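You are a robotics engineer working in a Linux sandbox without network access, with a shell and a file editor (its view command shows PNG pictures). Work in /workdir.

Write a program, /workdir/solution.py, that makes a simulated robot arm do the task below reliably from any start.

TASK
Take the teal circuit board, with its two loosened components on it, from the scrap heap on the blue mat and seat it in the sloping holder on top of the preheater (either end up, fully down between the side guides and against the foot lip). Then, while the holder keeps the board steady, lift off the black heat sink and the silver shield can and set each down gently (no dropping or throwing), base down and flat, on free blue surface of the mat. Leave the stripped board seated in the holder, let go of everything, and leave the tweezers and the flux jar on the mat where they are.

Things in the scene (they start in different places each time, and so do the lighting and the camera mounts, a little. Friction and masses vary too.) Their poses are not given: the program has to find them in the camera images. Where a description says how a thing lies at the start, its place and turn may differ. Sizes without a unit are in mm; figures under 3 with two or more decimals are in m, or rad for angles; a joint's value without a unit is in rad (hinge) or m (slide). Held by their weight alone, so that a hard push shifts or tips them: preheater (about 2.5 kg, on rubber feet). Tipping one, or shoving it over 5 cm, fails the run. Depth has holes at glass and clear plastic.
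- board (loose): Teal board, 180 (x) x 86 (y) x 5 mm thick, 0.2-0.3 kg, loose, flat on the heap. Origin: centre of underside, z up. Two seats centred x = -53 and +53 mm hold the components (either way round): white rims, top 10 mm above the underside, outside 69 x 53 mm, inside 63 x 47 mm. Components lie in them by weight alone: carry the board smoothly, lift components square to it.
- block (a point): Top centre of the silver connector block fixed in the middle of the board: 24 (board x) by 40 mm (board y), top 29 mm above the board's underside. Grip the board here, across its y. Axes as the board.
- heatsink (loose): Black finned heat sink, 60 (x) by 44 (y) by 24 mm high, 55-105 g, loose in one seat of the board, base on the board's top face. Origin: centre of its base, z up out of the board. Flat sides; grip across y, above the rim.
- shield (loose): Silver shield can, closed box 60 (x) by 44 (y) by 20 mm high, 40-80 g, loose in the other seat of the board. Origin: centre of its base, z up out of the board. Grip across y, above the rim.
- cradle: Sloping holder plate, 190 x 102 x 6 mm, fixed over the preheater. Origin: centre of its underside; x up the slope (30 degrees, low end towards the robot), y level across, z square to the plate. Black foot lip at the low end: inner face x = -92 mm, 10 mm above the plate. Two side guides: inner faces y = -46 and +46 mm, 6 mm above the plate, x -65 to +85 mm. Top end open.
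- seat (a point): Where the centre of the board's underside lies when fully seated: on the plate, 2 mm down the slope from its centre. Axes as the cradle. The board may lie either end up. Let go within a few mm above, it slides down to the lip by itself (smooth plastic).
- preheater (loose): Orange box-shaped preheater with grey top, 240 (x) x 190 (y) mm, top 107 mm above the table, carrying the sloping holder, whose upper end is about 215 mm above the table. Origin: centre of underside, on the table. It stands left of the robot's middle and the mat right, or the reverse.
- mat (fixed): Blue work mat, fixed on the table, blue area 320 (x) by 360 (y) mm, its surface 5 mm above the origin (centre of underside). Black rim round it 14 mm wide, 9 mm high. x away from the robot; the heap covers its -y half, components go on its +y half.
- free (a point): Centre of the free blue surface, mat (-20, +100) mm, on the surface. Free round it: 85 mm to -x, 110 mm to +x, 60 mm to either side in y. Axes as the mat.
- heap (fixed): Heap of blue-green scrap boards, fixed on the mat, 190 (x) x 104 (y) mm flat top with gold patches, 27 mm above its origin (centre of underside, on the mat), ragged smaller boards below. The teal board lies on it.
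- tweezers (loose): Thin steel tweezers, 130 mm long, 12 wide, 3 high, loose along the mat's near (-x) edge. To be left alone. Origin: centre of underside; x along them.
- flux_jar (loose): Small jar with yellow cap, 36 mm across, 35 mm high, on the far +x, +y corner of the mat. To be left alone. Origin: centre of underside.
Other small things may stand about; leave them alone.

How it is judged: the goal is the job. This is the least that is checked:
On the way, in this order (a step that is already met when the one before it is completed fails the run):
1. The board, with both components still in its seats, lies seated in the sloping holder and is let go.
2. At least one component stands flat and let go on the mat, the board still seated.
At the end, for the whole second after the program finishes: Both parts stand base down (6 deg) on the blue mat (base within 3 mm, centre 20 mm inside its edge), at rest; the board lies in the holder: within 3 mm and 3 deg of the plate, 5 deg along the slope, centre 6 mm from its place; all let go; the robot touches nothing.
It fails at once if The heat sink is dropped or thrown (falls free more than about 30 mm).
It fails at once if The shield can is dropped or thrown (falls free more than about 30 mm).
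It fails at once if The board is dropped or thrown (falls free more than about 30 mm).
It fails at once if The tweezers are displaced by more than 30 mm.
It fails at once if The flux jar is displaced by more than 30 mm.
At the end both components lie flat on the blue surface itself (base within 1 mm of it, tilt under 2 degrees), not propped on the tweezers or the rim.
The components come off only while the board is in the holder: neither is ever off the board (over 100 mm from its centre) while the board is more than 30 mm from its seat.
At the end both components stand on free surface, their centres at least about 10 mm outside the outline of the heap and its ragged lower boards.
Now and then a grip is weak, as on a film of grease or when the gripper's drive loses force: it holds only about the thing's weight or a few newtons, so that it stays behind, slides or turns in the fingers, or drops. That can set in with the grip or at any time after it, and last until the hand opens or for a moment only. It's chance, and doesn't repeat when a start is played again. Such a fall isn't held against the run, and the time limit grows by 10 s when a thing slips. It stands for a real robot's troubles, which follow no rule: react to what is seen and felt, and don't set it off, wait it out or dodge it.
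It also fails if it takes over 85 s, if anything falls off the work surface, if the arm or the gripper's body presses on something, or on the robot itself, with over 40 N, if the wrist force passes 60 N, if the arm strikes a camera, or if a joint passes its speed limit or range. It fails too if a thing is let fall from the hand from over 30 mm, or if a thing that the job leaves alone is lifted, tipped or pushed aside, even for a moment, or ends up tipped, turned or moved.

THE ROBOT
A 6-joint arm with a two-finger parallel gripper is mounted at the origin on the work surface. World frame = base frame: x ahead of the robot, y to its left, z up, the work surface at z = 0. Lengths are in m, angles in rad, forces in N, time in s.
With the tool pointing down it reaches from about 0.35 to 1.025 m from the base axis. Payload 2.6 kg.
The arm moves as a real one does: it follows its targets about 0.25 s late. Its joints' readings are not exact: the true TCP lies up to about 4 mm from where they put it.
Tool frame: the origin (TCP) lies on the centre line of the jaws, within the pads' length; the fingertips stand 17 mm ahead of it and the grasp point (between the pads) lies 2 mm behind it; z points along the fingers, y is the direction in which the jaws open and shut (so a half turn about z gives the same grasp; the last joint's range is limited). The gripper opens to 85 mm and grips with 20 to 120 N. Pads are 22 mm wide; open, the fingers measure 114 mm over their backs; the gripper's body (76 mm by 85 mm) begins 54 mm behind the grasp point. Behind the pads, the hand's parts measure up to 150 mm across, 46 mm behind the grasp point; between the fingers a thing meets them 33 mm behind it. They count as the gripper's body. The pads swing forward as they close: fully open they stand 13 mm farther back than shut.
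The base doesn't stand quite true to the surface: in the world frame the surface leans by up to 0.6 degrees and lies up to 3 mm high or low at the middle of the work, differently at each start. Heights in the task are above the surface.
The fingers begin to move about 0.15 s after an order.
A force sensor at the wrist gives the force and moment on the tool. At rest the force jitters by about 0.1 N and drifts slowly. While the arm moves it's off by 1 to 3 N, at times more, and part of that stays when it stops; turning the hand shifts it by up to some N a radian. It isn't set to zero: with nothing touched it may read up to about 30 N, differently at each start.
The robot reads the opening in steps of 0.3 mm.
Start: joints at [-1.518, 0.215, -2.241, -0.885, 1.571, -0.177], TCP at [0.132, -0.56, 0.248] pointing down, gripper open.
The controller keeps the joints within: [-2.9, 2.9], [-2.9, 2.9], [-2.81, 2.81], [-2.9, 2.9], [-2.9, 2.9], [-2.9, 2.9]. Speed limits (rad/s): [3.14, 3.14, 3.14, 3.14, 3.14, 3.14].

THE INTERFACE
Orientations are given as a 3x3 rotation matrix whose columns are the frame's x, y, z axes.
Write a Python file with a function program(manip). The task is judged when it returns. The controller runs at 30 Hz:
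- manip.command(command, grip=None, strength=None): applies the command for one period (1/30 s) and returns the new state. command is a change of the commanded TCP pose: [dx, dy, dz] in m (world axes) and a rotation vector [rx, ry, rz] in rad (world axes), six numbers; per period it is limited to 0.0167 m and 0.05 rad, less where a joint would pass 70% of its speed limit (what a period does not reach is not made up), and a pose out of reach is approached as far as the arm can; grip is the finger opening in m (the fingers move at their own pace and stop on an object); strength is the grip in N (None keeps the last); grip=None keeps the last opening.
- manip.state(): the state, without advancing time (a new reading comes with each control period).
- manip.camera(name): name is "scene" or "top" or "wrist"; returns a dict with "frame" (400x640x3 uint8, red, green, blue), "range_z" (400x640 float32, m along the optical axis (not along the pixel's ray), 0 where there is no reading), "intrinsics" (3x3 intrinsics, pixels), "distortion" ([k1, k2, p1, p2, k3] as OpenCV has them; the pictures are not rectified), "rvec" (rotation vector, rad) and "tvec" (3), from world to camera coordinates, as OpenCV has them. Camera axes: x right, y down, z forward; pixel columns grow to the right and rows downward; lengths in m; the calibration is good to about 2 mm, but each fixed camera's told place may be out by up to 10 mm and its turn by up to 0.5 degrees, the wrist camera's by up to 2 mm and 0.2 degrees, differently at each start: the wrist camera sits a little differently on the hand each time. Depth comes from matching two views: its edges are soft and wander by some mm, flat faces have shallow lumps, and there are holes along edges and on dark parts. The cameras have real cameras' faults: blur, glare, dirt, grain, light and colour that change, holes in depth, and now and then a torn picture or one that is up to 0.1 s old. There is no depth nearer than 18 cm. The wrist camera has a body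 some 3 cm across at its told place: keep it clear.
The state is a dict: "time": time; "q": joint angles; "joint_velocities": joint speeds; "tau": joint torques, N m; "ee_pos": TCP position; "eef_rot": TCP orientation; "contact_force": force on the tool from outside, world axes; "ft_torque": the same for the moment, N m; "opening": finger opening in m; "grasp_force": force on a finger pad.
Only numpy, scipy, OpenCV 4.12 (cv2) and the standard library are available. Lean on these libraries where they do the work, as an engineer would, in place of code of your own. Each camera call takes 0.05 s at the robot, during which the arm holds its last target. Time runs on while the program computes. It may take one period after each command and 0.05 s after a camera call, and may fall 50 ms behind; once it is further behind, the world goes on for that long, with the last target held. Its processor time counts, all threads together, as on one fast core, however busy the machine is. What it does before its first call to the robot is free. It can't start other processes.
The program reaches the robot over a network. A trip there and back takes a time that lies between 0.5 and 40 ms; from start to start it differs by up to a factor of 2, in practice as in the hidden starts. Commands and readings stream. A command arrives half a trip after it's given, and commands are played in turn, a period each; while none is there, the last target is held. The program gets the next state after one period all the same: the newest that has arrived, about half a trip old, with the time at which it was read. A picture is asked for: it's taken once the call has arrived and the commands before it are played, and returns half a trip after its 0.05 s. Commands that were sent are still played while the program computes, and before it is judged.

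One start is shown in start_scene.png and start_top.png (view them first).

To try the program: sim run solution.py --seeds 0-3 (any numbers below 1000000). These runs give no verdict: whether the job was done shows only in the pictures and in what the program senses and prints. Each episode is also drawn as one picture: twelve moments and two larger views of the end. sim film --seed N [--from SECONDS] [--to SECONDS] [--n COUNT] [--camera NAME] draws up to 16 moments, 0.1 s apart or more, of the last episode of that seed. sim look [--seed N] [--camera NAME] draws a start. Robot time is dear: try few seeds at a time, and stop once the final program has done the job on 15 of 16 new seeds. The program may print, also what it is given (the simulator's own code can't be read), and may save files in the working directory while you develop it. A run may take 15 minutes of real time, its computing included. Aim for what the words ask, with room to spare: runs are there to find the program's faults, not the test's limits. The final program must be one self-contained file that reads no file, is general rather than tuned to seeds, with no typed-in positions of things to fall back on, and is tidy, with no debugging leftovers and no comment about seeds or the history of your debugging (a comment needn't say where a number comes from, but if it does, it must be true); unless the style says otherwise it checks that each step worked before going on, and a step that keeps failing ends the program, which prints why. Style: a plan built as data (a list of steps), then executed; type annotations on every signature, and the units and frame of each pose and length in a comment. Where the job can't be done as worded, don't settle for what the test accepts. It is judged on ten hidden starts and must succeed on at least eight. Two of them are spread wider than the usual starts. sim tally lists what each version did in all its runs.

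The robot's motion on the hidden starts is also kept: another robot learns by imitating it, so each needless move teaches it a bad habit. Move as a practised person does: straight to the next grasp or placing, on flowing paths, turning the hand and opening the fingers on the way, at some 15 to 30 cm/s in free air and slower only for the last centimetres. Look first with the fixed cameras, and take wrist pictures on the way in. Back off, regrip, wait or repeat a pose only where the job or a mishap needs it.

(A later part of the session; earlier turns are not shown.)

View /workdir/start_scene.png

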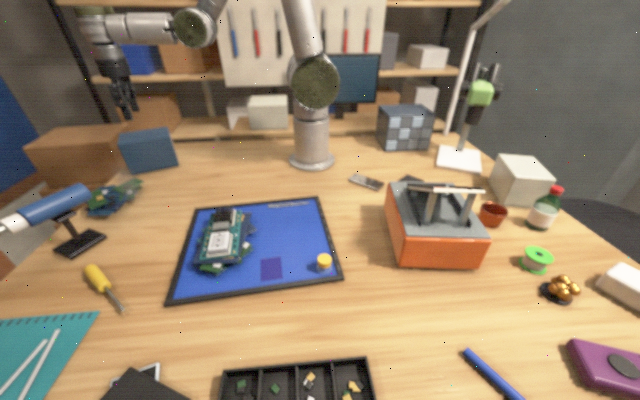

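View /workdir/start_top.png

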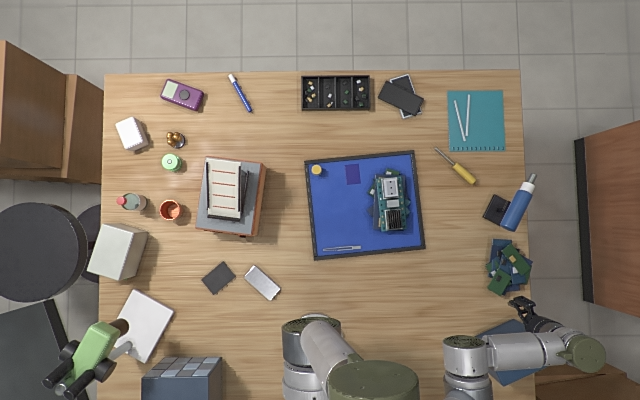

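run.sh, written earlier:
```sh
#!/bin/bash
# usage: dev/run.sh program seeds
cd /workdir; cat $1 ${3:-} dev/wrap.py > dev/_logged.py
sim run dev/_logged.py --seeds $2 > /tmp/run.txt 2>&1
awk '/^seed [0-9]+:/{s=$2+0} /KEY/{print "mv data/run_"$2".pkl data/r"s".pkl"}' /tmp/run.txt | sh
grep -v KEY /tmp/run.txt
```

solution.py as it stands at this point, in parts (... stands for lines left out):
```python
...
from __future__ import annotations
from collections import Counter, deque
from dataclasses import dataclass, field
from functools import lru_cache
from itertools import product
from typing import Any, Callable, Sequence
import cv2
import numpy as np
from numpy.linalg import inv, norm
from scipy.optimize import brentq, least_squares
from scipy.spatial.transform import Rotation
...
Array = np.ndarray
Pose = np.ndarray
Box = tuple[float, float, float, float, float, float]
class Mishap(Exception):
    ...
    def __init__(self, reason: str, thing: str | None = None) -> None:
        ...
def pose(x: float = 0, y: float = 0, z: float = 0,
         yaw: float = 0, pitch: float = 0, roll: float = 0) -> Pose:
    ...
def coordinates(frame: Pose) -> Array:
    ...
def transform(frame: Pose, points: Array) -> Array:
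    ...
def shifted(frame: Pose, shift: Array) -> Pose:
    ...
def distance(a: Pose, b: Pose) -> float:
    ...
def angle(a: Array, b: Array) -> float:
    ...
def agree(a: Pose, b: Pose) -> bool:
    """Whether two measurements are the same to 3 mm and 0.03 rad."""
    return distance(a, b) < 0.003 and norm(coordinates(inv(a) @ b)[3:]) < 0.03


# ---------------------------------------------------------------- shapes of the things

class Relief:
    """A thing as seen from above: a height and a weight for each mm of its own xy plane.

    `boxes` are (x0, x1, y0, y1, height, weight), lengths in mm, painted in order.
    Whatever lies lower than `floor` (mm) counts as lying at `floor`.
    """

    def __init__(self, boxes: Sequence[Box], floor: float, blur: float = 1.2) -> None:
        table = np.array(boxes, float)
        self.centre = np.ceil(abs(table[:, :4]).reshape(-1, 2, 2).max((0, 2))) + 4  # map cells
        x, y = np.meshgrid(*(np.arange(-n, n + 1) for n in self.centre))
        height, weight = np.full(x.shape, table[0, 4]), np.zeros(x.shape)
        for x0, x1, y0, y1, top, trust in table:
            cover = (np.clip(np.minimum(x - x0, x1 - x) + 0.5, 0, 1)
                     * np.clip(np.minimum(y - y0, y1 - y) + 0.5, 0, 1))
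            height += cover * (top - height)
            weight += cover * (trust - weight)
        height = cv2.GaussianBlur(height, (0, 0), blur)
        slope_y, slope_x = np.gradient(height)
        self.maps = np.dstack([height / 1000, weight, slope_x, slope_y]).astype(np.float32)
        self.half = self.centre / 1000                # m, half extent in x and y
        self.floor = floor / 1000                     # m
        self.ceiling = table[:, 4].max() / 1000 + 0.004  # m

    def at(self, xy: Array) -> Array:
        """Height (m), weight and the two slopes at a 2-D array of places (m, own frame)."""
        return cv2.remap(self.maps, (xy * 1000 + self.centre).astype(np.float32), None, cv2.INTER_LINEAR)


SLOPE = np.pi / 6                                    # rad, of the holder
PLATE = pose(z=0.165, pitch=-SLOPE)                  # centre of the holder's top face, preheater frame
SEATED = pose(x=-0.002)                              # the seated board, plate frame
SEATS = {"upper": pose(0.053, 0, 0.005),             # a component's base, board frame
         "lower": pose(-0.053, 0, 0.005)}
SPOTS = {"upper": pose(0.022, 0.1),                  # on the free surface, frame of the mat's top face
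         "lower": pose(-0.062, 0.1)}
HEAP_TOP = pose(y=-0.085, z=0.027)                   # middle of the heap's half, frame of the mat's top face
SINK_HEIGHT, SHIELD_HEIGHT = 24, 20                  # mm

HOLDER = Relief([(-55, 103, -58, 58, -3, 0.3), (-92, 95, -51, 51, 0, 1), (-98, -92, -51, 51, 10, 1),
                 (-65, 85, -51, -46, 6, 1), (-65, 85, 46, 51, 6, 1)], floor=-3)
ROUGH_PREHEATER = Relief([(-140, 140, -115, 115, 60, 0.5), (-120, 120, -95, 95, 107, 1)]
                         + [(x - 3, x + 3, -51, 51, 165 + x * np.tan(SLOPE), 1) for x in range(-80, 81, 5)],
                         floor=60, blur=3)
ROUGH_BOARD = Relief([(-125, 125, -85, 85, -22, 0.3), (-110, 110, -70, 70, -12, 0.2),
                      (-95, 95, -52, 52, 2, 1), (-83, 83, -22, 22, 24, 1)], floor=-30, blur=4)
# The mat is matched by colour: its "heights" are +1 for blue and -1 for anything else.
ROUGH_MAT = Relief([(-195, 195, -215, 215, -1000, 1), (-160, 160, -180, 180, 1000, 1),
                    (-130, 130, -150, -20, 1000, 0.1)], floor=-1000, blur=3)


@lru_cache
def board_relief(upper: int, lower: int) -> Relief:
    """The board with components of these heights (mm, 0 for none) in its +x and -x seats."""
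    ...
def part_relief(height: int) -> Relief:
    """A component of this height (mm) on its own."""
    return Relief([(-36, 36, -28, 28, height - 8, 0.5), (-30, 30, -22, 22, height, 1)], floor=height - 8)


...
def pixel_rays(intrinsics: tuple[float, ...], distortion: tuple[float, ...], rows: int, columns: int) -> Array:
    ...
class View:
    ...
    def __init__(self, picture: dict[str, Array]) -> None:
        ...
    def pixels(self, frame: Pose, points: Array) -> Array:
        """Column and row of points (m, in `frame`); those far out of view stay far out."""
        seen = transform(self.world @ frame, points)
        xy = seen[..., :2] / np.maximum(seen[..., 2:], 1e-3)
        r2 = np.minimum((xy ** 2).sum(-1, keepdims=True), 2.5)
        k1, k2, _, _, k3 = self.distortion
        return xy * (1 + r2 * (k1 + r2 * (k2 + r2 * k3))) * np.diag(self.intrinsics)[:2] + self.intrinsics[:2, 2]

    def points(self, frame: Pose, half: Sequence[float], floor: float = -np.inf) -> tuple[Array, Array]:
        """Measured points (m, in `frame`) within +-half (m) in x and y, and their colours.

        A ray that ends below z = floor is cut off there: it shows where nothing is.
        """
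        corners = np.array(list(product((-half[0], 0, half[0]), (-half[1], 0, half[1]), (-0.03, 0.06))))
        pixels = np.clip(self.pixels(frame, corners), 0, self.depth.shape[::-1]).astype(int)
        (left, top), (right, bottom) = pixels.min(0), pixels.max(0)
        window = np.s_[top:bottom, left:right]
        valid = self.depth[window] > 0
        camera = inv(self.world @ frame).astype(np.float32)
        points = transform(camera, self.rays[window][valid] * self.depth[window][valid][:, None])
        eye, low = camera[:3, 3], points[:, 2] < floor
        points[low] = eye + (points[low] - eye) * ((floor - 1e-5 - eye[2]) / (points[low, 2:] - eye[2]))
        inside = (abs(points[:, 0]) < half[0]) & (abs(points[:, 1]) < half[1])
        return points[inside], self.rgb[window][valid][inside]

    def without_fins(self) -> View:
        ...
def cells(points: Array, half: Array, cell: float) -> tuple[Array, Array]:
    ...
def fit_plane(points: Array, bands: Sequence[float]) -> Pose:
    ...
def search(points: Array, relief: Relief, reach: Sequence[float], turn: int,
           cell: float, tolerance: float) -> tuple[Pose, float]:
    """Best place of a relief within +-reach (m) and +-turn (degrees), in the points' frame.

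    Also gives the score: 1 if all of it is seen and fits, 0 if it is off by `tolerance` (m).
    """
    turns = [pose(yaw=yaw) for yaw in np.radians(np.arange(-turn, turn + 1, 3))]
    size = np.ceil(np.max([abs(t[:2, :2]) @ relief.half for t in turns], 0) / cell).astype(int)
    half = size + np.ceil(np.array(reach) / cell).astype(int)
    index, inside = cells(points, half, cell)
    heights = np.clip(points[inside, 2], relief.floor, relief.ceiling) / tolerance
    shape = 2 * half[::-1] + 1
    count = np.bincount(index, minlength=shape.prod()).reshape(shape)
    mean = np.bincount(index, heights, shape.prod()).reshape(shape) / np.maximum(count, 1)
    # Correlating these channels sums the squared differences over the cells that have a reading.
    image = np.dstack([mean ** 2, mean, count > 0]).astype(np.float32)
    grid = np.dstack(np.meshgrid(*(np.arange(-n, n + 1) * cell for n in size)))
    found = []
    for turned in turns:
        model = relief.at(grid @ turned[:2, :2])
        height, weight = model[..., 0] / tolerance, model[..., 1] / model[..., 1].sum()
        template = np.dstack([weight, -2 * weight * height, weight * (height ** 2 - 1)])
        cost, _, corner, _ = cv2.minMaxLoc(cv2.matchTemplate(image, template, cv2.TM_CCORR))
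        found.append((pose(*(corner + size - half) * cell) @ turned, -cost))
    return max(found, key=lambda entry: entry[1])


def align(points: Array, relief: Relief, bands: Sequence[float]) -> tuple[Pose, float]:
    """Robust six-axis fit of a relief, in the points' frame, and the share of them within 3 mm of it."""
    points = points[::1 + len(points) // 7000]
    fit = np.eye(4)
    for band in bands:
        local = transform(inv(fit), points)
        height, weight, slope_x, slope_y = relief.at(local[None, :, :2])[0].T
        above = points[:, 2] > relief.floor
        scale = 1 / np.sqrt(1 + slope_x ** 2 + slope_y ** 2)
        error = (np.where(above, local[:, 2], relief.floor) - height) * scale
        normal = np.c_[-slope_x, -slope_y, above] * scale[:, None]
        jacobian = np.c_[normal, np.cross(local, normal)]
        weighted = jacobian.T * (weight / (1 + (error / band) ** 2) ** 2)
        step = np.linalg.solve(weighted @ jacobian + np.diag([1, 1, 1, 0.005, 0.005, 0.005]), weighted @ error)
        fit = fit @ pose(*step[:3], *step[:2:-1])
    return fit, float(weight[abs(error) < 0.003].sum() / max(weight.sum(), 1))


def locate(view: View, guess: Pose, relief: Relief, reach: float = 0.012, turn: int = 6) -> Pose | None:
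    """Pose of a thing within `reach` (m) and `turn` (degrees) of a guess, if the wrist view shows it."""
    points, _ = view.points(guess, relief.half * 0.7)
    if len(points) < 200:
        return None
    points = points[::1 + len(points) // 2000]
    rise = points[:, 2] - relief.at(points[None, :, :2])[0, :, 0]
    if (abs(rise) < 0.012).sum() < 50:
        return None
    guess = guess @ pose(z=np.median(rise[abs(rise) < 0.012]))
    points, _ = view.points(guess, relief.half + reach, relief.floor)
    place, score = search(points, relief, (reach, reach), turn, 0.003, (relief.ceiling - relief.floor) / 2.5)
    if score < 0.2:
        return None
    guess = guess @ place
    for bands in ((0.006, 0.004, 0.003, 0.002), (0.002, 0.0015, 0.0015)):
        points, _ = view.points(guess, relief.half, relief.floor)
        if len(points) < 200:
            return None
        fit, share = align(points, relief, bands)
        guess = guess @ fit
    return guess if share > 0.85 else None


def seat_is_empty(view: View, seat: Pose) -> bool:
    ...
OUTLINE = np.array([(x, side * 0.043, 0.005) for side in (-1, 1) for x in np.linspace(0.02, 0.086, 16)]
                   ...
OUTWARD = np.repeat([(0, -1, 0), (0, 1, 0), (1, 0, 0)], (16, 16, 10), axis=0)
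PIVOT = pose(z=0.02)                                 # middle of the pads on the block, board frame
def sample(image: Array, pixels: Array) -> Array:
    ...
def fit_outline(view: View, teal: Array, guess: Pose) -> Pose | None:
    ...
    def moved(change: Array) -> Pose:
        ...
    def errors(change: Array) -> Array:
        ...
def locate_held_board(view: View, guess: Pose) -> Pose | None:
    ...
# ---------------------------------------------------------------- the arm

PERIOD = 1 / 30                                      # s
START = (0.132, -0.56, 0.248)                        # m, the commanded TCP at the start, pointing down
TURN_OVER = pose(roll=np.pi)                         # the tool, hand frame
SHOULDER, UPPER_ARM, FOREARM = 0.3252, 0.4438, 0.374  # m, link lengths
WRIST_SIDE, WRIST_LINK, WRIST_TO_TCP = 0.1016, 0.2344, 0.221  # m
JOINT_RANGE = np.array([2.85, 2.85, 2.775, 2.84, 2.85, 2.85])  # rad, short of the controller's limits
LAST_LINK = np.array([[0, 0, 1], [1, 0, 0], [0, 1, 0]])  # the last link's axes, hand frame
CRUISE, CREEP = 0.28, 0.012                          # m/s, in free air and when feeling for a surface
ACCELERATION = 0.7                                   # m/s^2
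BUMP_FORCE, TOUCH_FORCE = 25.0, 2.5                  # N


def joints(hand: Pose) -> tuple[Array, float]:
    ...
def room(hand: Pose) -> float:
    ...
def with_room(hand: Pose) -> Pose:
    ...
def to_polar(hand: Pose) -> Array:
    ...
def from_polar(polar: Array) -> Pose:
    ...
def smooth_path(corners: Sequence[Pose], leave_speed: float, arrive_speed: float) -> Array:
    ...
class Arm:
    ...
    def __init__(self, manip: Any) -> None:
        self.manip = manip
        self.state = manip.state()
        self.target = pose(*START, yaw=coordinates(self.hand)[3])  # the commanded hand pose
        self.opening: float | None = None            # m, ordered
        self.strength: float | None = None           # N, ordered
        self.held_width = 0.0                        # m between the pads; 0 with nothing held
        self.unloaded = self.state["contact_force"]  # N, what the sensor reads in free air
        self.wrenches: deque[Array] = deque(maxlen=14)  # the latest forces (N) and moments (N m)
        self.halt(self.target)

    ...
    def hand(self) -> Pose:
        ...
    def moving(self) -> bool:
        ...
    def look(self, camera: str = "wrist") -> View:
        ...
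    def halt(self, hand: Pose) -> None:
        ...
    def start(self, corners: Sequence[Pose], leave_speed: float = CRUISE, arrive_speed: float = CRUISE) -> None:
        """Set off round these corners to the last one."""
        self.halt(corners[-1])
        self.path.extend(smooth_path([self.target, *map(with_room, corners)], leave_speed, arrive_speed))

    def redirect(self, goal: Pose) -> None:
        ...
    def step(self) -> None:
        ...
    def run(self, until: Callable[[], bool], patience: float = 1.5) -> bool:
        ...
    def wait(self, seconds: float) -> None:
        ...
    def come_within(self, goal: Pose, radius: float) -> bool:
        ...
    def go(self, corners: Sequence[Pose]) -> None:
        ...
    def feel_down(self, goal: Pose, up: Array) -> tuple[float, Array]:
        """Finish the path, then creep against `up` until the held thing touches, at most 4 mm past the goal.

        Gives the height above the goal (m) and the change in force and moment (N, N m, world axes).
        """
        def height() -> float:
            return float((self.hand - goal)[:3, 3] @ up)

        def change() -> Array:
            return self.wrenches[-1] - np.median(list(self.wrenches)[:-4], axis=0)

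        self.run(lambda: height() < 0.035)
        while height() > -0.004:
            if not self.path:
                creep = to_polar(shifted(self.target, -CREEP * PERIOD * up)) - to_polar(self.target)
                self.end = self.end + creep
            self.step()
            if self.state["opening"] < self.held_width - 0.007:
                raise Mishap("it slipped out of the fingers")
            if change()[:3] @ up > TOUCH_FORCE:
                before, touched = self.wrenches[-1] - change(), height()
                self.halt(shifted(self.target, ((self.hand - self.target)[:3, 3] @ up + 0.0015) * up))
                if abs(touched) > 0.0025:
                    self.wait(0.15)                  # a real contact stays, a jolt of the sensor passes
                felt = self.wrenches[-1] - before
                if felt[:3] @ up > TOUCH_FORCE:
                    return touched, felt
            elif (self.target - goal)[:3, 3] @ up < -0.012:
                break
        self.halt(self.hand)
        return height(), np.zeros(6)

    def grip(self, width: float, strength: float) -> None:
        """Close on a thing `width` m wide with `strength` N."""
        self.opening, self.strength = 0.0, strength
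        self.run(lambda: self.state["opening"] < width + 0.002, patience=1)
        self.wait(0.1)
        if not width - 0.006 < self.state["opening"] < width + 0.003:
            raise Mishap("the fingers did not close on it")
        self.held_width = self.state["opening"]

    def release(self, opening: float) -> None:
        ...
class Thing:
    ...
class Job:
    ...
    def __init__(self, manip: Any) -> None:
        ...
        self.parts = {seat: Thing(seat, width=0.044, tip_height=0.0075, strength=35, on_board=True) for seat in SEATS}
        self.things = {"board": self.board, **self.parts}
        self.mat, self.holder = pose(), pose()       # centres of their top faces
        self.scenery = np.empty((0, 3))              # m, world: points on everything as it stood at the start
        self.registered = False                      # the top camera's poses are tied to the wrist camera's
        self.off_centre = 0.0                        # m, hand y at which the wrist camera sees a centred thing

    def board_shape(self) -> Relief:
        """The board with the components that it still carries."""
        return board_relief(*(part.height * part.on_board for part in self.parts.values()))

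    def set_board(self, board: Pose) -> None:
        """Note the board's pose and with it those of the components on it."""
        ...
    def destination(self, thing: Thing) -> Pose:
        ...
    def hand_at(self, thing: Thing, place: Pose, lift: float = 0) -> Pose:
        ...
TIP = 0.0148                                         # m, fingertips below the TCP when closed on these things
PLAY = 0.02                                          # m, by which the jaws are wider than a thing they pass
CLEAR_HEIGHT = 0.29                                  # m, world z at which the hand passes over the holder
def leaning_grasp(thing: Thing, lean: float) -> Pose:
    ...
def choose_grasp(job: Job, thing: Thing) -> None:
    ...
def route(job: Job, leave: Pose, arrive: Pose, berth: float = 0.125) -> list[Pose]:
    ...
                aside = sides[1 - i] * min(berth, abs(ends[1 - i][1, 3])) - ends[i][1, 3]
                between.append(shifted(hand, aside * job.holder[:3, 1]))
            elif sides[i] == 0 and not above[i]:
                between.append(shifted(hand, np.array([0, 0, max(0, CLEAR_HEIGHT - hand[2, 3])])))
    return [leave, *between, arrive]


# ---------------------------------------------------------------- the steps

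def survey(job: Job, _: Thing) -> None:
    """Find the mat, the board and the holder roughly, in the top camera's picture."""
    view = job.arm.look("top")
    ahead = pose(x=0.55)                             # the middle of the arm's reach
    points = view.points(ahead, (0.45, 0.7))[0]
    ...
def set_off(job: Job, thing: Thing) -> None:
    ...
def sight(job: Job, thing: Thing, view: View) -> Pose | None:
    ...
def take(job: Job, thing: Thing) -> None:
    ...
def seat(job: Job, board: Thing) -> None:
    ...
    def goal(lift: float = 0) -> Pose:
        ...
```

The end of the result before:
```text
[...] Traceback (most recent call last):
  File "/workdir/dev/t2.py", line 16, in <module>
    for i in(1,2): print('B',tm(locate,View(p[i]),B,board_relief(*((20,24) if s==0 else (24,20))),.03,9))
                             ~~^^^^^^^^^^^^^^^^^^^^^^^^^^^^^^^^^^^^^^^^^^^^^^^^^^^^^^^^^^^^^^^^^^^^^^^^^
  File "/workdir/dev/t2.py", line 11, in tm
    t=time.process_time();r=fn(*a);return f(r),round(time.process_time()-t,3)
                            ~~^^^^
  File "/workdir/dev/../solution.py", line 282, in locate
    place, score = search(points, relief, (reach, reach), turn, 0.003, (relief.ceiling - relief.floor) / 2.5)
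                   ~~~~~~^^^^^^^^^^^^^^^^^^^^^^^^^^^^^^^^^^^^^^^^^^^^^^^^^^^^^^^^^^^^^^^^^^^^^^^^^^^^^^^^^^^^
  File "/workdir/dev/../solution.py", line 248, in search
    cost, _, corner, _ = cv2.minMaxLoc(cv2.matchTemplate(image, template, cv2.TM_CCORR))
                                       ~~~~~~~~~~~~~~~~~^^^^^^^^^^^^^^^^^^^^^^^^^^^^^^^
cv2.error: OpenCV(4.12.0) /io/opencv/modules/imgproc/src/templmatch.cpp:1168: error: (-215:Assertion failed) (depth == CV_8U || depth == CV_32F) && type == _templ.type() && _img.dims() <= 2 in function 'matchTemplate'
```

```bash
cd /workdir; sed -i 's/template = np.dstack(\[weight, -2 \* weight \* height, weight \* (height \*\* 2 - 1)\])/&.astype(np.float32)/' solution.py; cd dev; OPENBLAS_NUM_THREADS=1 python3 t2.py
```

```text
0.00039248198079855356
[ 67.3  18.5 127.  -90.   -0.  164.5]
B (array([ 515.1, -267.2,   34.1,   11.2,    0.1,    0.9]), 0.054)
B (array([ 515.1, -268.4,   33.8,   11.1,    0.2,    0.6]), 0.045)
3 lag [0. 0. 0.] (None, 0.0) (array([  0.4,  -1.1, -26.3,  -0. ,  -0.9,   0. ]), 0.015) (array([  0.4,  -1.3, -27.4,   0. ,  -1.6,   0.1]), 0.069)
4 lag [ -3.  -14.5  -3.7] (array([586.9, 169.8, 169.1,   5. , -29.7,   0.6]), 0.055) (array([  0.5,  -0.9, -25.3,  -0.1,   0. ,  -0.1]), 0.013) (array([  0.5,  -0.9, -25.6,  -0.1,  -0.3,  -0.2]), 0.064)
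5 lag [ -1.6 -10.8  -2.3] (array([594.8, 170.4, 173.5,   5. , -29.6,   0.5]), 0.057) (array([  0.6,  -1.2, -26. ,  -0. ,  -0.4,  -0.1]), 0.013) (array([  0.5,  -1.2, -26.6,   0. ,  -1.3,  -0.2]), 0.064)
6 lag [  0.3 -11.2  -0.1] (array([601.7, 170.9, 177.2,   5. , -29.6,   0.7]), 0.055) (array([  0.6,  -1.1, -25.8,  -0.1,  -0.1,  -0.1]), 0.014) (array([  0.6,  -1.2, -26.4,  -0.1,  -0.7,  -0.2]), 0.065)
7 lag [-0.  -9.7  1.7] (None, 0.052) (array([  0.6,  -1.5, -27.1,   0. ,  -1.2,  -0.1]), 0.016) (array([  0.8,  -1.6, -27.6,   0.1,  -1.7,  -0.2]), 0.068)
8 lag [-0.2 -0.7  4.3] (None, 0.001) (array([  0.5,  -1. , -25.2,  -0.2,  -0.3,  -0. ]), 0.014) (array([  0.4,  -0.8, -25.1,  -0.4,  -0.3,  -0.1]), 0.068)
9 lag [0. 0. 0.] (None, 0.002) (array([ -0.1,  -0.9, -25.6,  -0.4,   0.4,  -0. ]), 0.011) (array([ -0.1,  -0.8, -25.6,  -0.4,   0.1,  -0.1]), 0.059)
16 (array([532.2, -90.4,   7.5,  -6.2,   0.5,   0.5]), 0.017) (array([531.6, -90.4,   8.7,  -6.1,   0.6,   0.8]), 0.018)
20 (array([533.4, -90.2,   7.6,  -5.5,   0.4,   0.5]), 0.02) (array([533.4, -90.1,   8.6,  -5.8,   0.4,   0.3]), 0.02)
23 (array([533.4, -89.2,   7.9,  -5.6,   0.4,   0.2]), 0.019) (array([533.3, -89.4,   8.7,  -5.7,   0.3,   0.4]), 0.021)
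23 (None, 0.018) (array([453.8, -81.3,   7.5,  -6.3,   0.2,   2.7]), 0.019)
0.00044698685971500396
[ 67.3  18.5 127.  -90.   -0.1 164.5]
B (array([495.5,  58. ,  31.8,  -6. ,   0.9,  -0.2]), 0.034)
B (array([496.1,  57. ,  32. ,  -6.1,   0.8,  -0.1]), 0.039)
3 lag [-0.  0.  0.] (None, 0.0) (array([  0.7,   1. , -25. ,   0.2,   0.8,   0. ]), 0.014) (array([  0.6,   1.1, -25.5,   0.2,   0.3,  -0. ]), 0.06)
4 lag [-2.  11.9 -7.6] (array([ 492.9, -248.3,  164.5,    1. ,  -29.1,   -1.3]), 0.043) (array([  0.9,   1.2, -24.5,   0.2,   0.3,  -0. ]), 0.013) (array([  0.9,   1.2, -24.4,   0.2,   0.5,  -0.1]), 0.088)
5 lag [-1.1  9.1 -2.9] (array([ 508.7, -257.7,  173.3,   -1.7,  -29.2,   -0. ]), 0.065) (array([  1. ,   1. , -25.3,   0.2,  -0.1,  -0. ]), 0.028) (array([  1. ,   1.1, -25.3,   0.2,  -0.1,  -0. ]), 0.057)
6 lag [ 0.3  9.9 -1.3] (array([ 504.8, -257.3,  170.9,   -1.7,  -29.2,   -0.2]), 0.058) (array([  1. ,   0.8, -23.9,   0.3,   1.3,  -0. ]), 0.011) (array([  1.1,   0.8, -23.6,   0.3,   1.7,   0. ]), 0.048)
7 lag [ 1.2 10.3  1. ] (None, 0.059) (array([  1. ,   0.8, -24.8,   0.3,   0.6,  -0. ]), 0.01) (array([  1.1,   0.8, -24.6,   0.3,   0.8,  -0. ]), 0.049)
8 lag [0.6 1.9 4.8] (None, 0.001) (array([  1.1,   1.1, -24.4,   0.1,   0.6,  -0. ]), 0.021) (array([  1.1,   1.2, -24.3,   0.1,   0.8,  -0.1]), 0.06)
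9 lag [-0.  0.  0.] (None, 0.002) (array([  1.2,   1.2, -25.1,   0. ,   0.2,   0. ]), 0.016) (array([  1.2,   1.2, -25. ,   0.1,   0.2,   0. ]), 0.063)
(array([526.8, 246.1,   2.8,   5.2,   1.2,   0.8]), 0.017) (array([527.1, 245.5,   4.2,   5. ,   1.2,   0.9]), 0.017)
```

```bash
cd /workdir; python3 - <<'E'
s=open('solution.py').read()
def rep(a,b,n=1):
    global s
    assert s.count(a)>=1,a
    s=s.replace(a,b)
rep('''    Whatever lies lower than `floor` (mm) counts as lying at `floor`.''','''    Whatever lies lower than `cut` (mm) counts as background, at the height `floor`.''')
rep("boxes: Sequence[Box], floor: float,","boxes: Sequence[Box], cut: float,")
rep('''        self.half = self.centre / 1000                # m, half extent in x and y
        self.floor = floor / 1000                     # m
        self.ceiling = table[:, 4].max() / 1000 + 0.004  # m
''','''        self.half = self.centre / 1000               # m, half extent in x and y
        self.cut = cut / 1000                        # m
        self.floor = min(cut, table[0, 4]) / 1000    # m
        self.ceiling = table[:, 4].max() / 1000 + 0.004  # m
''')
rep("(-55, 103, -58, 58, -3, 0.3)","(-55, 105, -58, 58, -9, 0.5)")
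rep("floor=-3)","cut=-4)");rep("floor=60","cut=60");rep("floor=-30","cut=-30");rep("floor=-1000","cut=-1000");rep("floor=-5","cut=-5")
rep("height - 8, 0.5), (-30, 30, -22, 22, height, 1)], floor=height - 8)","height - 12, 0.5), (-30, 30, -22, 22, height, 1)], cut=height - 6)")
rep("floor: float = -np.inf","cut: float = -np.inf");rep("below z = floor is cut off there","below z = cut (m) is cut off there")
rep("points[:, 2] < floor","points[:, 2] < cut");rep("(floor - 1e-5","(cut - 1e-5")
rep("        window = np.s_[top:bottom, left:right]\n","        stride = 2 if (right - left) * (bottom - top) > 25000 and self.depth[top:bottom, left:right].max() < 1 else 1\n        window = np.s_[top:bottom:stride, left:right:stride]\n")
rep("stride = 2 if (right - left) * (bottom - top) > 25000 and self.depth[top:bottom, left:right].max() < 1 else 1","stride = 2 if (self.world @ frame)[2, 3] < 0.32 else 1  # from near by, every other pixel is plenty")
rep("heights = np.clip(points[inside, 2], relief.floor, relief.ceiling) / tolerance","heights = np.where(points[:, 2] > relief.cut, np.minimum(points[:, 2], relief.ceiling), relief.floor)")
rep("np.bincount(index, heights,","np.bincount(index, heights[inside] / tolerance,")
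rep("above = points[:, 2] > relief.floor","above = points[:, 2] > relief.cut")
rep("reach, relief.floor)","reach, relief.cut)");rep("relief.half, relief.floor)","relief.half, relief.cut)")
rep("(relief.ceiling - relief.floor) / 2.5","(relief.ceiling - relief.floor) / 3.5")
open('solution.py','w').write(s)
E
cd dev; OPENBLAS_NUM_THREADS=1 python3 t2.py | cut -c1-130
```

```text
0.00039248198079855356
[ 67.3  18.5 127.  -90.   -0.  164.5]
B (array([ 515.2, -267.2,   34. ,   11.2,    0.1,    0.9]), 0.026)
B (array([ 515.2, -268.4,   33.8,   11.1,    0.2,    0.6]), 0.024)
3 lag [0. 0. 0.] (None, 0.0) (array([  0.4,  -1.1, -26.3,  -0. ,  -0.9,   0. ]), 0.011) (array([  0.4,  -1.3, -27.4,   0. ,  -1.6,
4 lag [ -3.  -14.5  -3.7] (array([587.1, 169.6, 169.3,   4.9, -29.7,   0.6]), 0.025) (array([  0.5,  -0.9, -25.3,  -0.1,   0. ,  -
5 lag [ -1.6 -10.8  -2.3] (array([586.9, 169.5, 169. ,   5. , -29.7,   0.5]), 0.027) (array([  0.6,  -1.2, -26. ,  -0. ,  -0.4,  -
6 lag [  0.3 -11.2  -0.1] (array([586.6, 169.7, 168.6,   5. , -29.6,   0.7]), 0.023) (array([  0.6,  -1.1, -25.8,  -0.1,  -0.1,  -
7 lag [-0.  -9.7  1.7] (array([589.6, 169.8, 169.3,   5.3, -29.7,   1.6]), 0.02) (array([  0.6,  -1.5, -27.1,   0. ,  -1.2,  -0.1]
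8 lag [-0.2 -0.7  4.3] (None, 0.0) (array([  0.5,  -1. , -25.2,  -0.2,  -0.3,  -0. ]), 0.01) (array([  0.4,  -0.8, -25.1,  -0.4,  
9 lag [0. 0. 0.] (None, 0.001) (array([ -0.1,  -0.9, -25.6,  -0.4,   0.4,  -0. ]), 0.009) (array([ -0.1,  -0.8, -25.6,  -0.4,   0.
16 (array([532.3, -90.2,   7.5,  -5.9,   0.4,   0.5]), 0.008) (array([531.8, -90. ,   8.7,  -6.2,   0.6,   0.6]), 0.009)
20 (array([533.4, -89.9,   7.7,  -5.4,   0.6,   0.4]), 0.01) (array([533.3, -90. ,   8.7,  -5.7,   0.4,   0.3]), 0.01)
23 (array([533.4, -89.1,   7.9,  -5.8,   0.5,   0.1]), 0.011) (array([533.3, -89.3,   8.8,  -5.8,   0.4,   0.3]), 0.011)
23 (None, 0.006) (array([453.8, -81.4,   7.5,  -6.4,   0.1,   2.7]), 0.01)
0.00044698685971500396
[ 67.3  18.5 127.  -90.   -0.1 164.5]
B (array([495.5,  58. ,  31.8,  -5.9,   0.9,  -0.1]), 0.032)
B (array([496.1,  57. ,  32. ,  -6.1,   0.8,  -0.2]), 0.023)
3 lag [-0.  0.  0.] (None, 0.0) (array([  0.7,   1. , -25. ,   0.2,   0.8,   0. ]), 0.01) (array([  0.6,   1.1, -25.5,   0.2,   0.
4 lag [-2.  11.9 -7.6] (array([ 493.2, -257. ,  164.8,   -1.7,  -29.2,    0. ]), 0.021) (array([  0.9,   1.2, -24.5,   0.2,   0.3,
5 lag [-1.1  9.1 -2.9] (array([ 492.9, -256.8,  164.5,   -1.8,  -29.2,    0. ]), 0.024) (array([  1. ,   1. , -25.3,   0.2,  -0.1,
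6 lag [ 0.3  9.9 -1.3] (array([ 492.6, -257. ,  164.1,   -1.9,  -29.2,   -0.1]), 0.028) (array([  1. ,   0.8, -23.9,   0.3,   1.3,
7 lag [ 1.2 10.3  1. ] (array([ 492.9, -256.5,  164. ,   -2.4,  -29.2,   -0. ]), 0.025) (array([  1. ,   0.8, -24.8,   0.3,   0.6,
8 lag [0.6 1.9 4.8] (None, 0.001) (array([  1.1,   1.1, -24.4,   0.1,   0.6,  -0. ]), 0.012) (array([  1.1,   1.2, -24.3,   0.1,  
9 lag [-0.  0.  0.] (None, 0.001) (array([  1.2,   1.2, -25.1,   0. ,   0.2,   0. ]), 0.012) (array([  1.2,   1.2, -25. ,   0.1,  
(array([526.6, 245.5,   2.9,   4.9,   1.1,   0.7]), 0.015) (array([526.7, 244.9,   4.2,   5.1,   1.1,   0.8]), 0.015)
```

```bash
cd /workdir; python3 - <<'E'
s=open('solution.py').read()
s=s[:s.index('# ---------------------------------------------------------------- the steps')]
s+='''# ---------------------------------------------------------------- measuring and judging

def tell_components_apart(job: Job, view: View) -> None:
    """The darker of the two components on the board is the heat sink."""
    def brightness(part: Thing) -> float:
        colours = view.points(part.pose, (0.022, 0.015))[1]
        return float(colours.mean()) if len(colours) else 0.0  # black fins may give no depth at all

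    sink, shield = sorted(job.parts.values(), key=brightness)
    sink.height, shield.height = SINK_HEIGHT, SHIELD_HEIGHT


def sight(job: Job, thing: Thing, view: View) -> bool:
    """Update a thing's pose from a wrist view, if that shows it near where it was last known to lie."""
    if thing is job.board or thing.on_board:
        reach, turn = (0.012, 6) if job.registered else (0.03, 9)
        found = locate(view, job.board.pose, job.board_shape(), reach, turn)
        if found is not None:
            job.register((found - job.board.pose)[:3, 3])
            job.set_board(found)
    else:
        found = locate(view.without_fins() if thing.height == SINK_HEIGHT else view,
                       thing.pose, part_relief(thing.height))
        if found is not None:
            thing.pose = found
    return found is not None


def in_place(job: Job, thing: Thing) -> bool:
    """Whether the thing was last seen lying flat where it belongs."""
    offset = inv(job.destination(thing)) @ thing.pose
    x, y, z = abs(offset[:3, 3])
    tilt = np.arccos(min(offset[2, 2], 1))
    if thing is job.board:
        return x < 0.0045 and y < 0.0045 and z < 0.003 and tilt < 0.04 and abs(offset[1, 0]) < 0.06
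    return x < 0.02 and y < 0.025 and z < 0.005 and tilt < 0.09


def find_again(job: Job, thing: Thing) -> None:
    """Look for a thing that is not where it was thought to be."""
    arm = job.arm
    arm.go([job.hand_at(thing, thing.pose, 0.09)])
    if not sight(job, thing, arm.look()):
        raise Mishap("it cannot be found")
    thing.lost = False


# ---------------------------------------------------------------- the steps

def survey(job: Job, board: Thing) -> None:
    """Find the mat, the board and the holder roughly, in the top camera's picture."""
    view = job.arm.look("top")
    ahead = pose(x=0.55)                             # the middle of the arm's reach
    points = view.points(ahead, (0.3, 0.5))[0]
    table = ahead @ fit_plane(points[abs(points[:, 2]) < 0.035][::7], (0.015, 0.008, 0.005, 0.004))
    points, colours = view.points(table, (0.45, 0.7))
    blue = np.clip((colours[:, 2].astype(np.float32) - colours[:, 0] - 20) / 20, -0.99, 1)
    mat, mat_score = search(np.c_[points[:, :2], blue], ROUGH_MAT, (0.22, 0.42), 30, 0.008, 1)
    preheater, preheater_score = search(points, ROUGH_PREHEATER, (0.22, 0.45), 30, 0.008, 0.04)
    job.mat = table @ mat @ pose(z=0.005)
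    job.holder = table @ preheater @ PLATE
    heap = job.mat @ HEAP_TOP
    on_heap, board_score = search(view.points(heap, (0.23, 0.23))[0], ROUGH_BOARD, (0.08, 0.08), 45, 0.005, 0.015)
    if min(mat_score, preheater_score, board_score) < 0.4:
        raise Mishap("the top camera does not show the mat, the board and the preheater")
    job.set_board(heap @ on_heap)
    tell_components_apart(job, view)
    points = transform(inv(board.pose) @ table, points)
    points[(abs(points[:, 0]) < 0.105) & (abs(points[:, 1]) < 0.055), 2] = 0
    job.scenery = transform(board.pose, points)


def set_off(job: Job, thing: Thing) -> None:
    """Start towards a thing; the following steps look and correct on the way."""
    arm = job.arm
    if thing.lost:
        find_again(job, thing)
        thing.done = in_place(job, thing)
        if thing.done:
            return
    choose_grasp(job, thing)
    leave = arm.target @ pose(z=0.075 if arm.among_things else 0)
    over = job.hand_at(thing, thing.pose, 0.08 if job.registered else 0.15)
    arm.start([*route(job, leave, over), job.hand_at(thing, thing.pose)], arrive_speed=0.06)


def take(job: Job, thing: Thing) -> None:
    """Go on to the thing, once two measurements of its pose agree, and grip it."""
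    arm = job.arm
    seen = [thing.pose] if job.registered else []
    for radius in (0.115, 0.105, 0.1) if seen else (0.2, 0.125, 0.11, 0.1):
        arm.come_within(job.hand_at(thing, thing.pose), radius)
        view = arm.look()
        if sight(job, thing, view):
            arm.redirect(job.hand_at(thing, thing.pose))
            if any(agree(thing.pose, earlier) for earlier in seen):
                break
            seen.append(thing.pose)
    else:
        raise Mishap("the wrist camera does not show it clearly")
    if thing.on_board and seat_is_empty(view, thing.pose):
        raise Mishap("it is not in its seat")
    arm.opening = thing.width + PLAY
    if not arm.come_within(job.hand_at(thing, thing.pose), 0.002):
        raise Mishap("the hand did not arrive")
    arm.grip(thing.width, thing.strength)
    short = (inv(thing.pose) @ arm.hand - thing.grasp)[:3, 3]
    thing.grasp = shifted(thing.grasp, short * (1, 0, 1))  # across y the jaws centre it


def seat(job: Job, board: Thing) -> None:
    """Carry the board to the holder, measuring both on the way, lower it between the guides and let go."""
    arm = job.arm
    aim = np.array([0.003, 0.0])                     # m, plate x and y from the seated place

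    def goal(lift: float = 0) -> Pose:
        return job.hand_at(board, job.destination(board) @ pose(*aim), lift)

    mount = arm.look().world @ arm.hand              # the hand, wrist camera frame
    arm.start([*route(job, arm.target @ pose(z=0.05), goal(0.075), berth=0.17), goal(0.006)], 0.06, 0.05)
    gripped, holders, offsets = board.grasp, [], []
    for radius in (0.195, 0.165, 0.135, 0.045):
        arm.come_within(goal(), radius)
        view = arm.look()
        holder = locate(view, job.holder, HOLDER, 0.012 if holders else 0.024) if radius > 0.1 else None
        if holder is not None:
            holders.append(coordinates(holder))
            job.holder = pose(*np.median(holders, axis=0))
        hand = inv(view.world) @ mount
        held = locate_held_board(view, hand @ inv(board.grasp))
        if held is not None:
            offset = coordinates(gripped @ inv(hand) @ held)
            if abs(offset[4]) > 0.045 or abs(offset[2] - 0.055 * offset[4]) > 0.0025:
                gripped, offset, offsets = inv(held) @ hand, np.zeros(6), []  # it has slid or turned
            offsets.append(offset * (1, 1, 0, 1, 0, 0))
            board.grasp = inv(pose(*np.median(offsets, axis=0))) @ gripped
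            job.off_centre = board.grasp[1, 3]
        arm.redirect(goal(0.006))
    if not holders or room(goal(0.015)) < 0:
        raise Mishap("the holder cannot be seen or reached with the board held so")
    for _ in range(4):
        height, felt = arm.feel_down(goal(), job.holder[:3, 2])
        if height < 0.0035:
            break
        # It rests on the lip or on a guide; the moment about the slope tells which guide.
        force, moment = felt.reshape(2, 3) @ job.holder[:3, :3]
        sensor = transform(inv(job.holder) @ arm.hand, np.array([0, 0, SENSOR]))
        side = np.sign(moment[0] + np.cross(sensor, force)[0])
        aim += (0.004, 0) if height > 0.008 else (0, -0.003 * side)
        arm.start([shifted(arm.target, 0.008 * job.holder[:3, 2]), goal(height + 0.008), goal(height)], 0.03, 0.03)
        arm.run(lambda: not arm.moving)
    else:
        raise Mishap("it does not go down into the holder")
    arm.release(job.parts["upper"].width + PLAY)
    job.set_board(job.destination(board))


def set_down(job: Job, part: Thing) -> None:
    """Lift a component square to where it lies, carry it to the mat and let go when it touches."""
    arm = job.arm

    def goal(lift: float = 0) -> Pose:
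        return job.hand_at(part, job.destination(part), lift)

    taken_at, from_board, part.on_board = arm.hand, part.on_board, False
    arm.start([*route(job, job.hand_at(part, part.pose, 0.055), goal(0.09)), goal(0.004)], 0.06, 0.04)
    if from_board:
        arm.run(lambda: distance(arm.hand, taken_at) > 0.095)
        if sight(job, job.board, arm.look()):
            job.board.done = in_place(job, job.board)
    arm.come_within(goal(), 0.13)
    heights = arm.look().points(job.destination(part), (0.08, 0.055))[0][:, 2]
    heights = heights[abs(heights) < 0.01]
    if len(heights) > 200:
        job.mat = job.mat @ pose(z=np.median(heights))
        arm.redirect(goal(0.004))
    arm.feel_down(goal(), job.mat[:3, 2])
    arm.release(part.width + PLAY)
    part.pose = job.destination(part)


def confirm(job: Job, thing: Thing) -> None:
    """Look back at the thing just let go, as the hand leaves it."""
    arm = job.arm
    let_go_at = job.hand_at(thing, thing.pose)
    if not arm.moving and arm.among_things:
        arm.start([arm.target @ pose(z=0.11)])
    arm.run(lambda: distance(arm.hand, let_go_at) > 0.055)
    for _ in range(3):
        if sight(job, thing, arm.look()) and in_place(job, thing):
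            thing.done = True
            return
    raise Mishap("it does not lie flat where it belongs")


def inspect(job: Job, _: Thing | None) -> None:
    """Come to rest clear of everything and make sure that nothing has been disturbed."""
    job.arm.run(lambda: not job.arm.moving)
    for thing in job.things.values():
        if not thing.done:
            raise Mishap("it has been disturbed", thing.name)


# ---------------------------------------------------------------- the plan

@dataclass(frozen=True)
class Step:
    """An action and the name of the thing it concerns."""
    action: Callable[[Job, Any], None]
    thing: str | None = None


PLAN = [
    Step(survey, "board"),
    Step(set_off, "board"), Step(take, "board"), Step(seat, "board"),
    Step(set_off, "upper"), Step(confirm, "board"), Step(take, "upper"), Step(set_down, "upper"),
    Step(set_off, "lower"), Step(confirm, "upper"), Step(take, "lower"), Step(set_down, "lower"),
    Step(confirm, "lower"),
    Step(inspect),
]
ATTEMPTS = 4                                         # for each thing


def recover(job: Job, thing: Thing) -> None:
    """After a mishap, stop, and end up with an empty hand."""
    arm = job.arm
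    arm.halt(arm.target)
    thing.lost, thing.done = True, False
    arm.release(thing.width + PLAY)


def program(manip: Any) -> None:
    """Execute PLAN, going back to fetch a thing again when a step on it fails."""
    job = Job(manip)
    failures: Counter[str] = Counter()
    index = 0
    while index < len(PLAN):
        step = PLAN[index]
        thing = job.things.get(step.thing)
        try:
            if thing is None or not thing.done:
                step.action(job, thing)
            index += 1
        except Mishap as mishap:
            name = mishap.thing or step.thing
            failures[name] += 1
            print(f"{job.arm.state['time']:.1f} s, {step.action.__name__} ({name}): {mishap}")
            if failures[name] == ATTEMPTS:
                print(f"Giving up after {ATTEMPTS} attempts ({name}).")
                return
            if step.action is not survey:
                recover(job, job.things[name])
                index = PLAN.index(Step(set_off, name))
    print("The board is seated and both components stand on the mat.")
'''
def rep(a,b):
    global s
    assert a in s,a
    s=s.replace(a,b)
rep('''    def board_shape(''','''    def register(self, shift: Array) -> None:
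        """Move the top camera's findings by the error (m) that the first wrist view shows in them."""
        if not self.registered:
            self.mat, self.holder = shifted(self.mat, shift), shifted(self.holder, shift)
            self.scenery = self.scenery + shift
            self.registered = True

    def board_shape(''')
rep("        self.unloaded =","        self.among_things = False                    # the fingers are down round something\n        self.unloaded =")
rep("        self.halt(corners[-1])\n        self.path.extend(smooth_path([self.target, *map(with_room, corners)], leave_speed, arrive_speed))",
"""        corners = [with_room(c) for c in corners[:-1] if distance(c, self.target) > 0.001] + [with_room(corners[-1])]
        self.halt(corners[-1])
        self.path.extend(smooth_path([self.target, *corners], leave_speed, arrive_speed))
        self.among_things = False""")
rep("        self.opening, self.strength = 0.0, strength\n","        self.opening, self.strength, self.among_things = 0.0, strength, True\n")
rep("        self.run(lambda: height() < 0.035)\n","        self.run(lambda: height() < 0.035)\n        self.among_things = True\n")
rep("JOINT_RANGE =","SENSOR = 0.155                                       # m, the force sensor above the TCP\nJOINT_RANGE =")
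open('solution.py','w').write(s)
E
cat > dev/dbg.py <<'E'

np.set_printoptions(suppress=True,linewidth=200)
_f=lambda T:None if T is None else (coordinates(T)*[1e3,1e3,1e3,57.3,57.3,57.3]).round(1)
_J=[]
_ji=Job.__init__
def _jinit(s,m): _ji(s,m);_J.append(s)
Job.__init__=_jinit
_t=lambda:f"{_J[0].arm.state['time']:.2f}" if _J else ''
_loc=locate
def locate(v,g,r,*a):
    T=_loc(v,g,r,*a);print(_t(),'loc','H' if r is HOLDER else 'B' if r.half[0]>.06 else 'P',_f(T),'d',None if T is None else _f(inv(g)@T));return T
_lh=locate_held_board
def locate_held_board(v,g):
    T=_lh(v,g);print(_t(),'  held',None if T is None else _f(inv(g)@T));return T
_fd=Arm.feel_down
def _feel(s,g,up):
    r=_fd(s,g,up);print(_t(),'TOUCH',round(r[0]*1e3,1),r[1].round(2),_f(inv(g)@s.hand));return r
Arm.feel_down=_feel
_ip=in_place
def in_place(j,t):
    r=_ip(j,t);print(_t(),'INPLACE',t.name,r,_f(inv(j.destination(t))@t.pose));return r
_g=Arm.grip
def _grip(s,w,st):
    _g(s,w,st);print(_t(),'GRIP',round(s.state['opening']*1e3,1),round(s.state['grasp_force'],1),'pitch',_f(s.hand)[4])
Arm.grip=_grip
E
dev/run.sh solution.py 1,24 dev/dbg.py
```

```text
seed 1: stopped at 0.00 s: the program stopped with an error, or used up its computing time (0.0 s)
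  peaks (forces smoothed over 0.04 s; joint_speed as a share of its limit): {'wrist_N': 0.0, 'joint_speed': 0.0}
  printed:
    Traceback (most recent call last):
      File "/workdir/dev/_logged.py", line 964, in program
        try: _inner(m)
             ~~~~~~^^^
      File "/workdir/dev/_logged.py", line 906, in program
        job = Job(manip)
      File "/workdir/dev/_logged.py", line 932, in _jinit
        def _jinit(s,m): _ji(s,m);_J.append(s)
                         ~~~^^^^^
      File "/workdir/dev/_logged.py", line 596, in __init__
        self.board = Thing("board", width=0.04, tip_height=0.0095, strength=80)
                     ~~~~~^^^^^^^^^^^^^^^^^^^^^^^^^^^^^^^^^^^^^^^^^^^^^^^^^^^^^
      File "<string>", line 9, in __init__
    TypeError: 'Field' object is not callable
    
    During handling of the above exception, another exception occurred:
    
    Traceback (most recent call last):
      File "/workdir/dev/_logged.py", line 966, in program
    IndexError: list index out of range
seed 24: stopped at 0.00 s: the program stopped with an error, or used up its computing time (0.0 s)
  peaks (forces smoothed over 0.04 s; joint_speed as a share of its limit): {'wrist_N': 0.0, 'joint_speed': 0.0}
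  printed:
    Traceback (most recent call last):
      File "/workdir/dev/_logged.py", line 964, in program
        try: _inner(m)
             ~~~~~~^^^
      File "/workdir/dev/_logged.py", line 906, in program
        job = Job(manip)
      File "/workdir/dev/_logged.py", line 932, in _jinit
        def _jinit(s,m): _ji(s,m);_J.append(s)
                         ~~~^^^^^
      File "/workdir/dev/_logged.py", line 596, in __init__
        self.board = Thing("board", width=0.04, tip_height=0.0095, strength=80)
                     ~~~~~^^^^^^^^^^^^^^^^^^^^^^^^^^^^^^^^^^^^^^^^^^^^^^^^^^^^^
      File "<string>", line 9, in __init__
    TypeError: 'Field' object is not callable
    
    During handling of the above exception, another exception occurred:
    
    Traceback (most recent call last):
      File "/workdir/dev/_logged.py", line 966, in program
    IndexError: list index out of range
2 run
mv: cannot stat 'data/run_.pkl': No such file or directory
mv: cannot stat 'data/run_.pkl': No such file or directory
```

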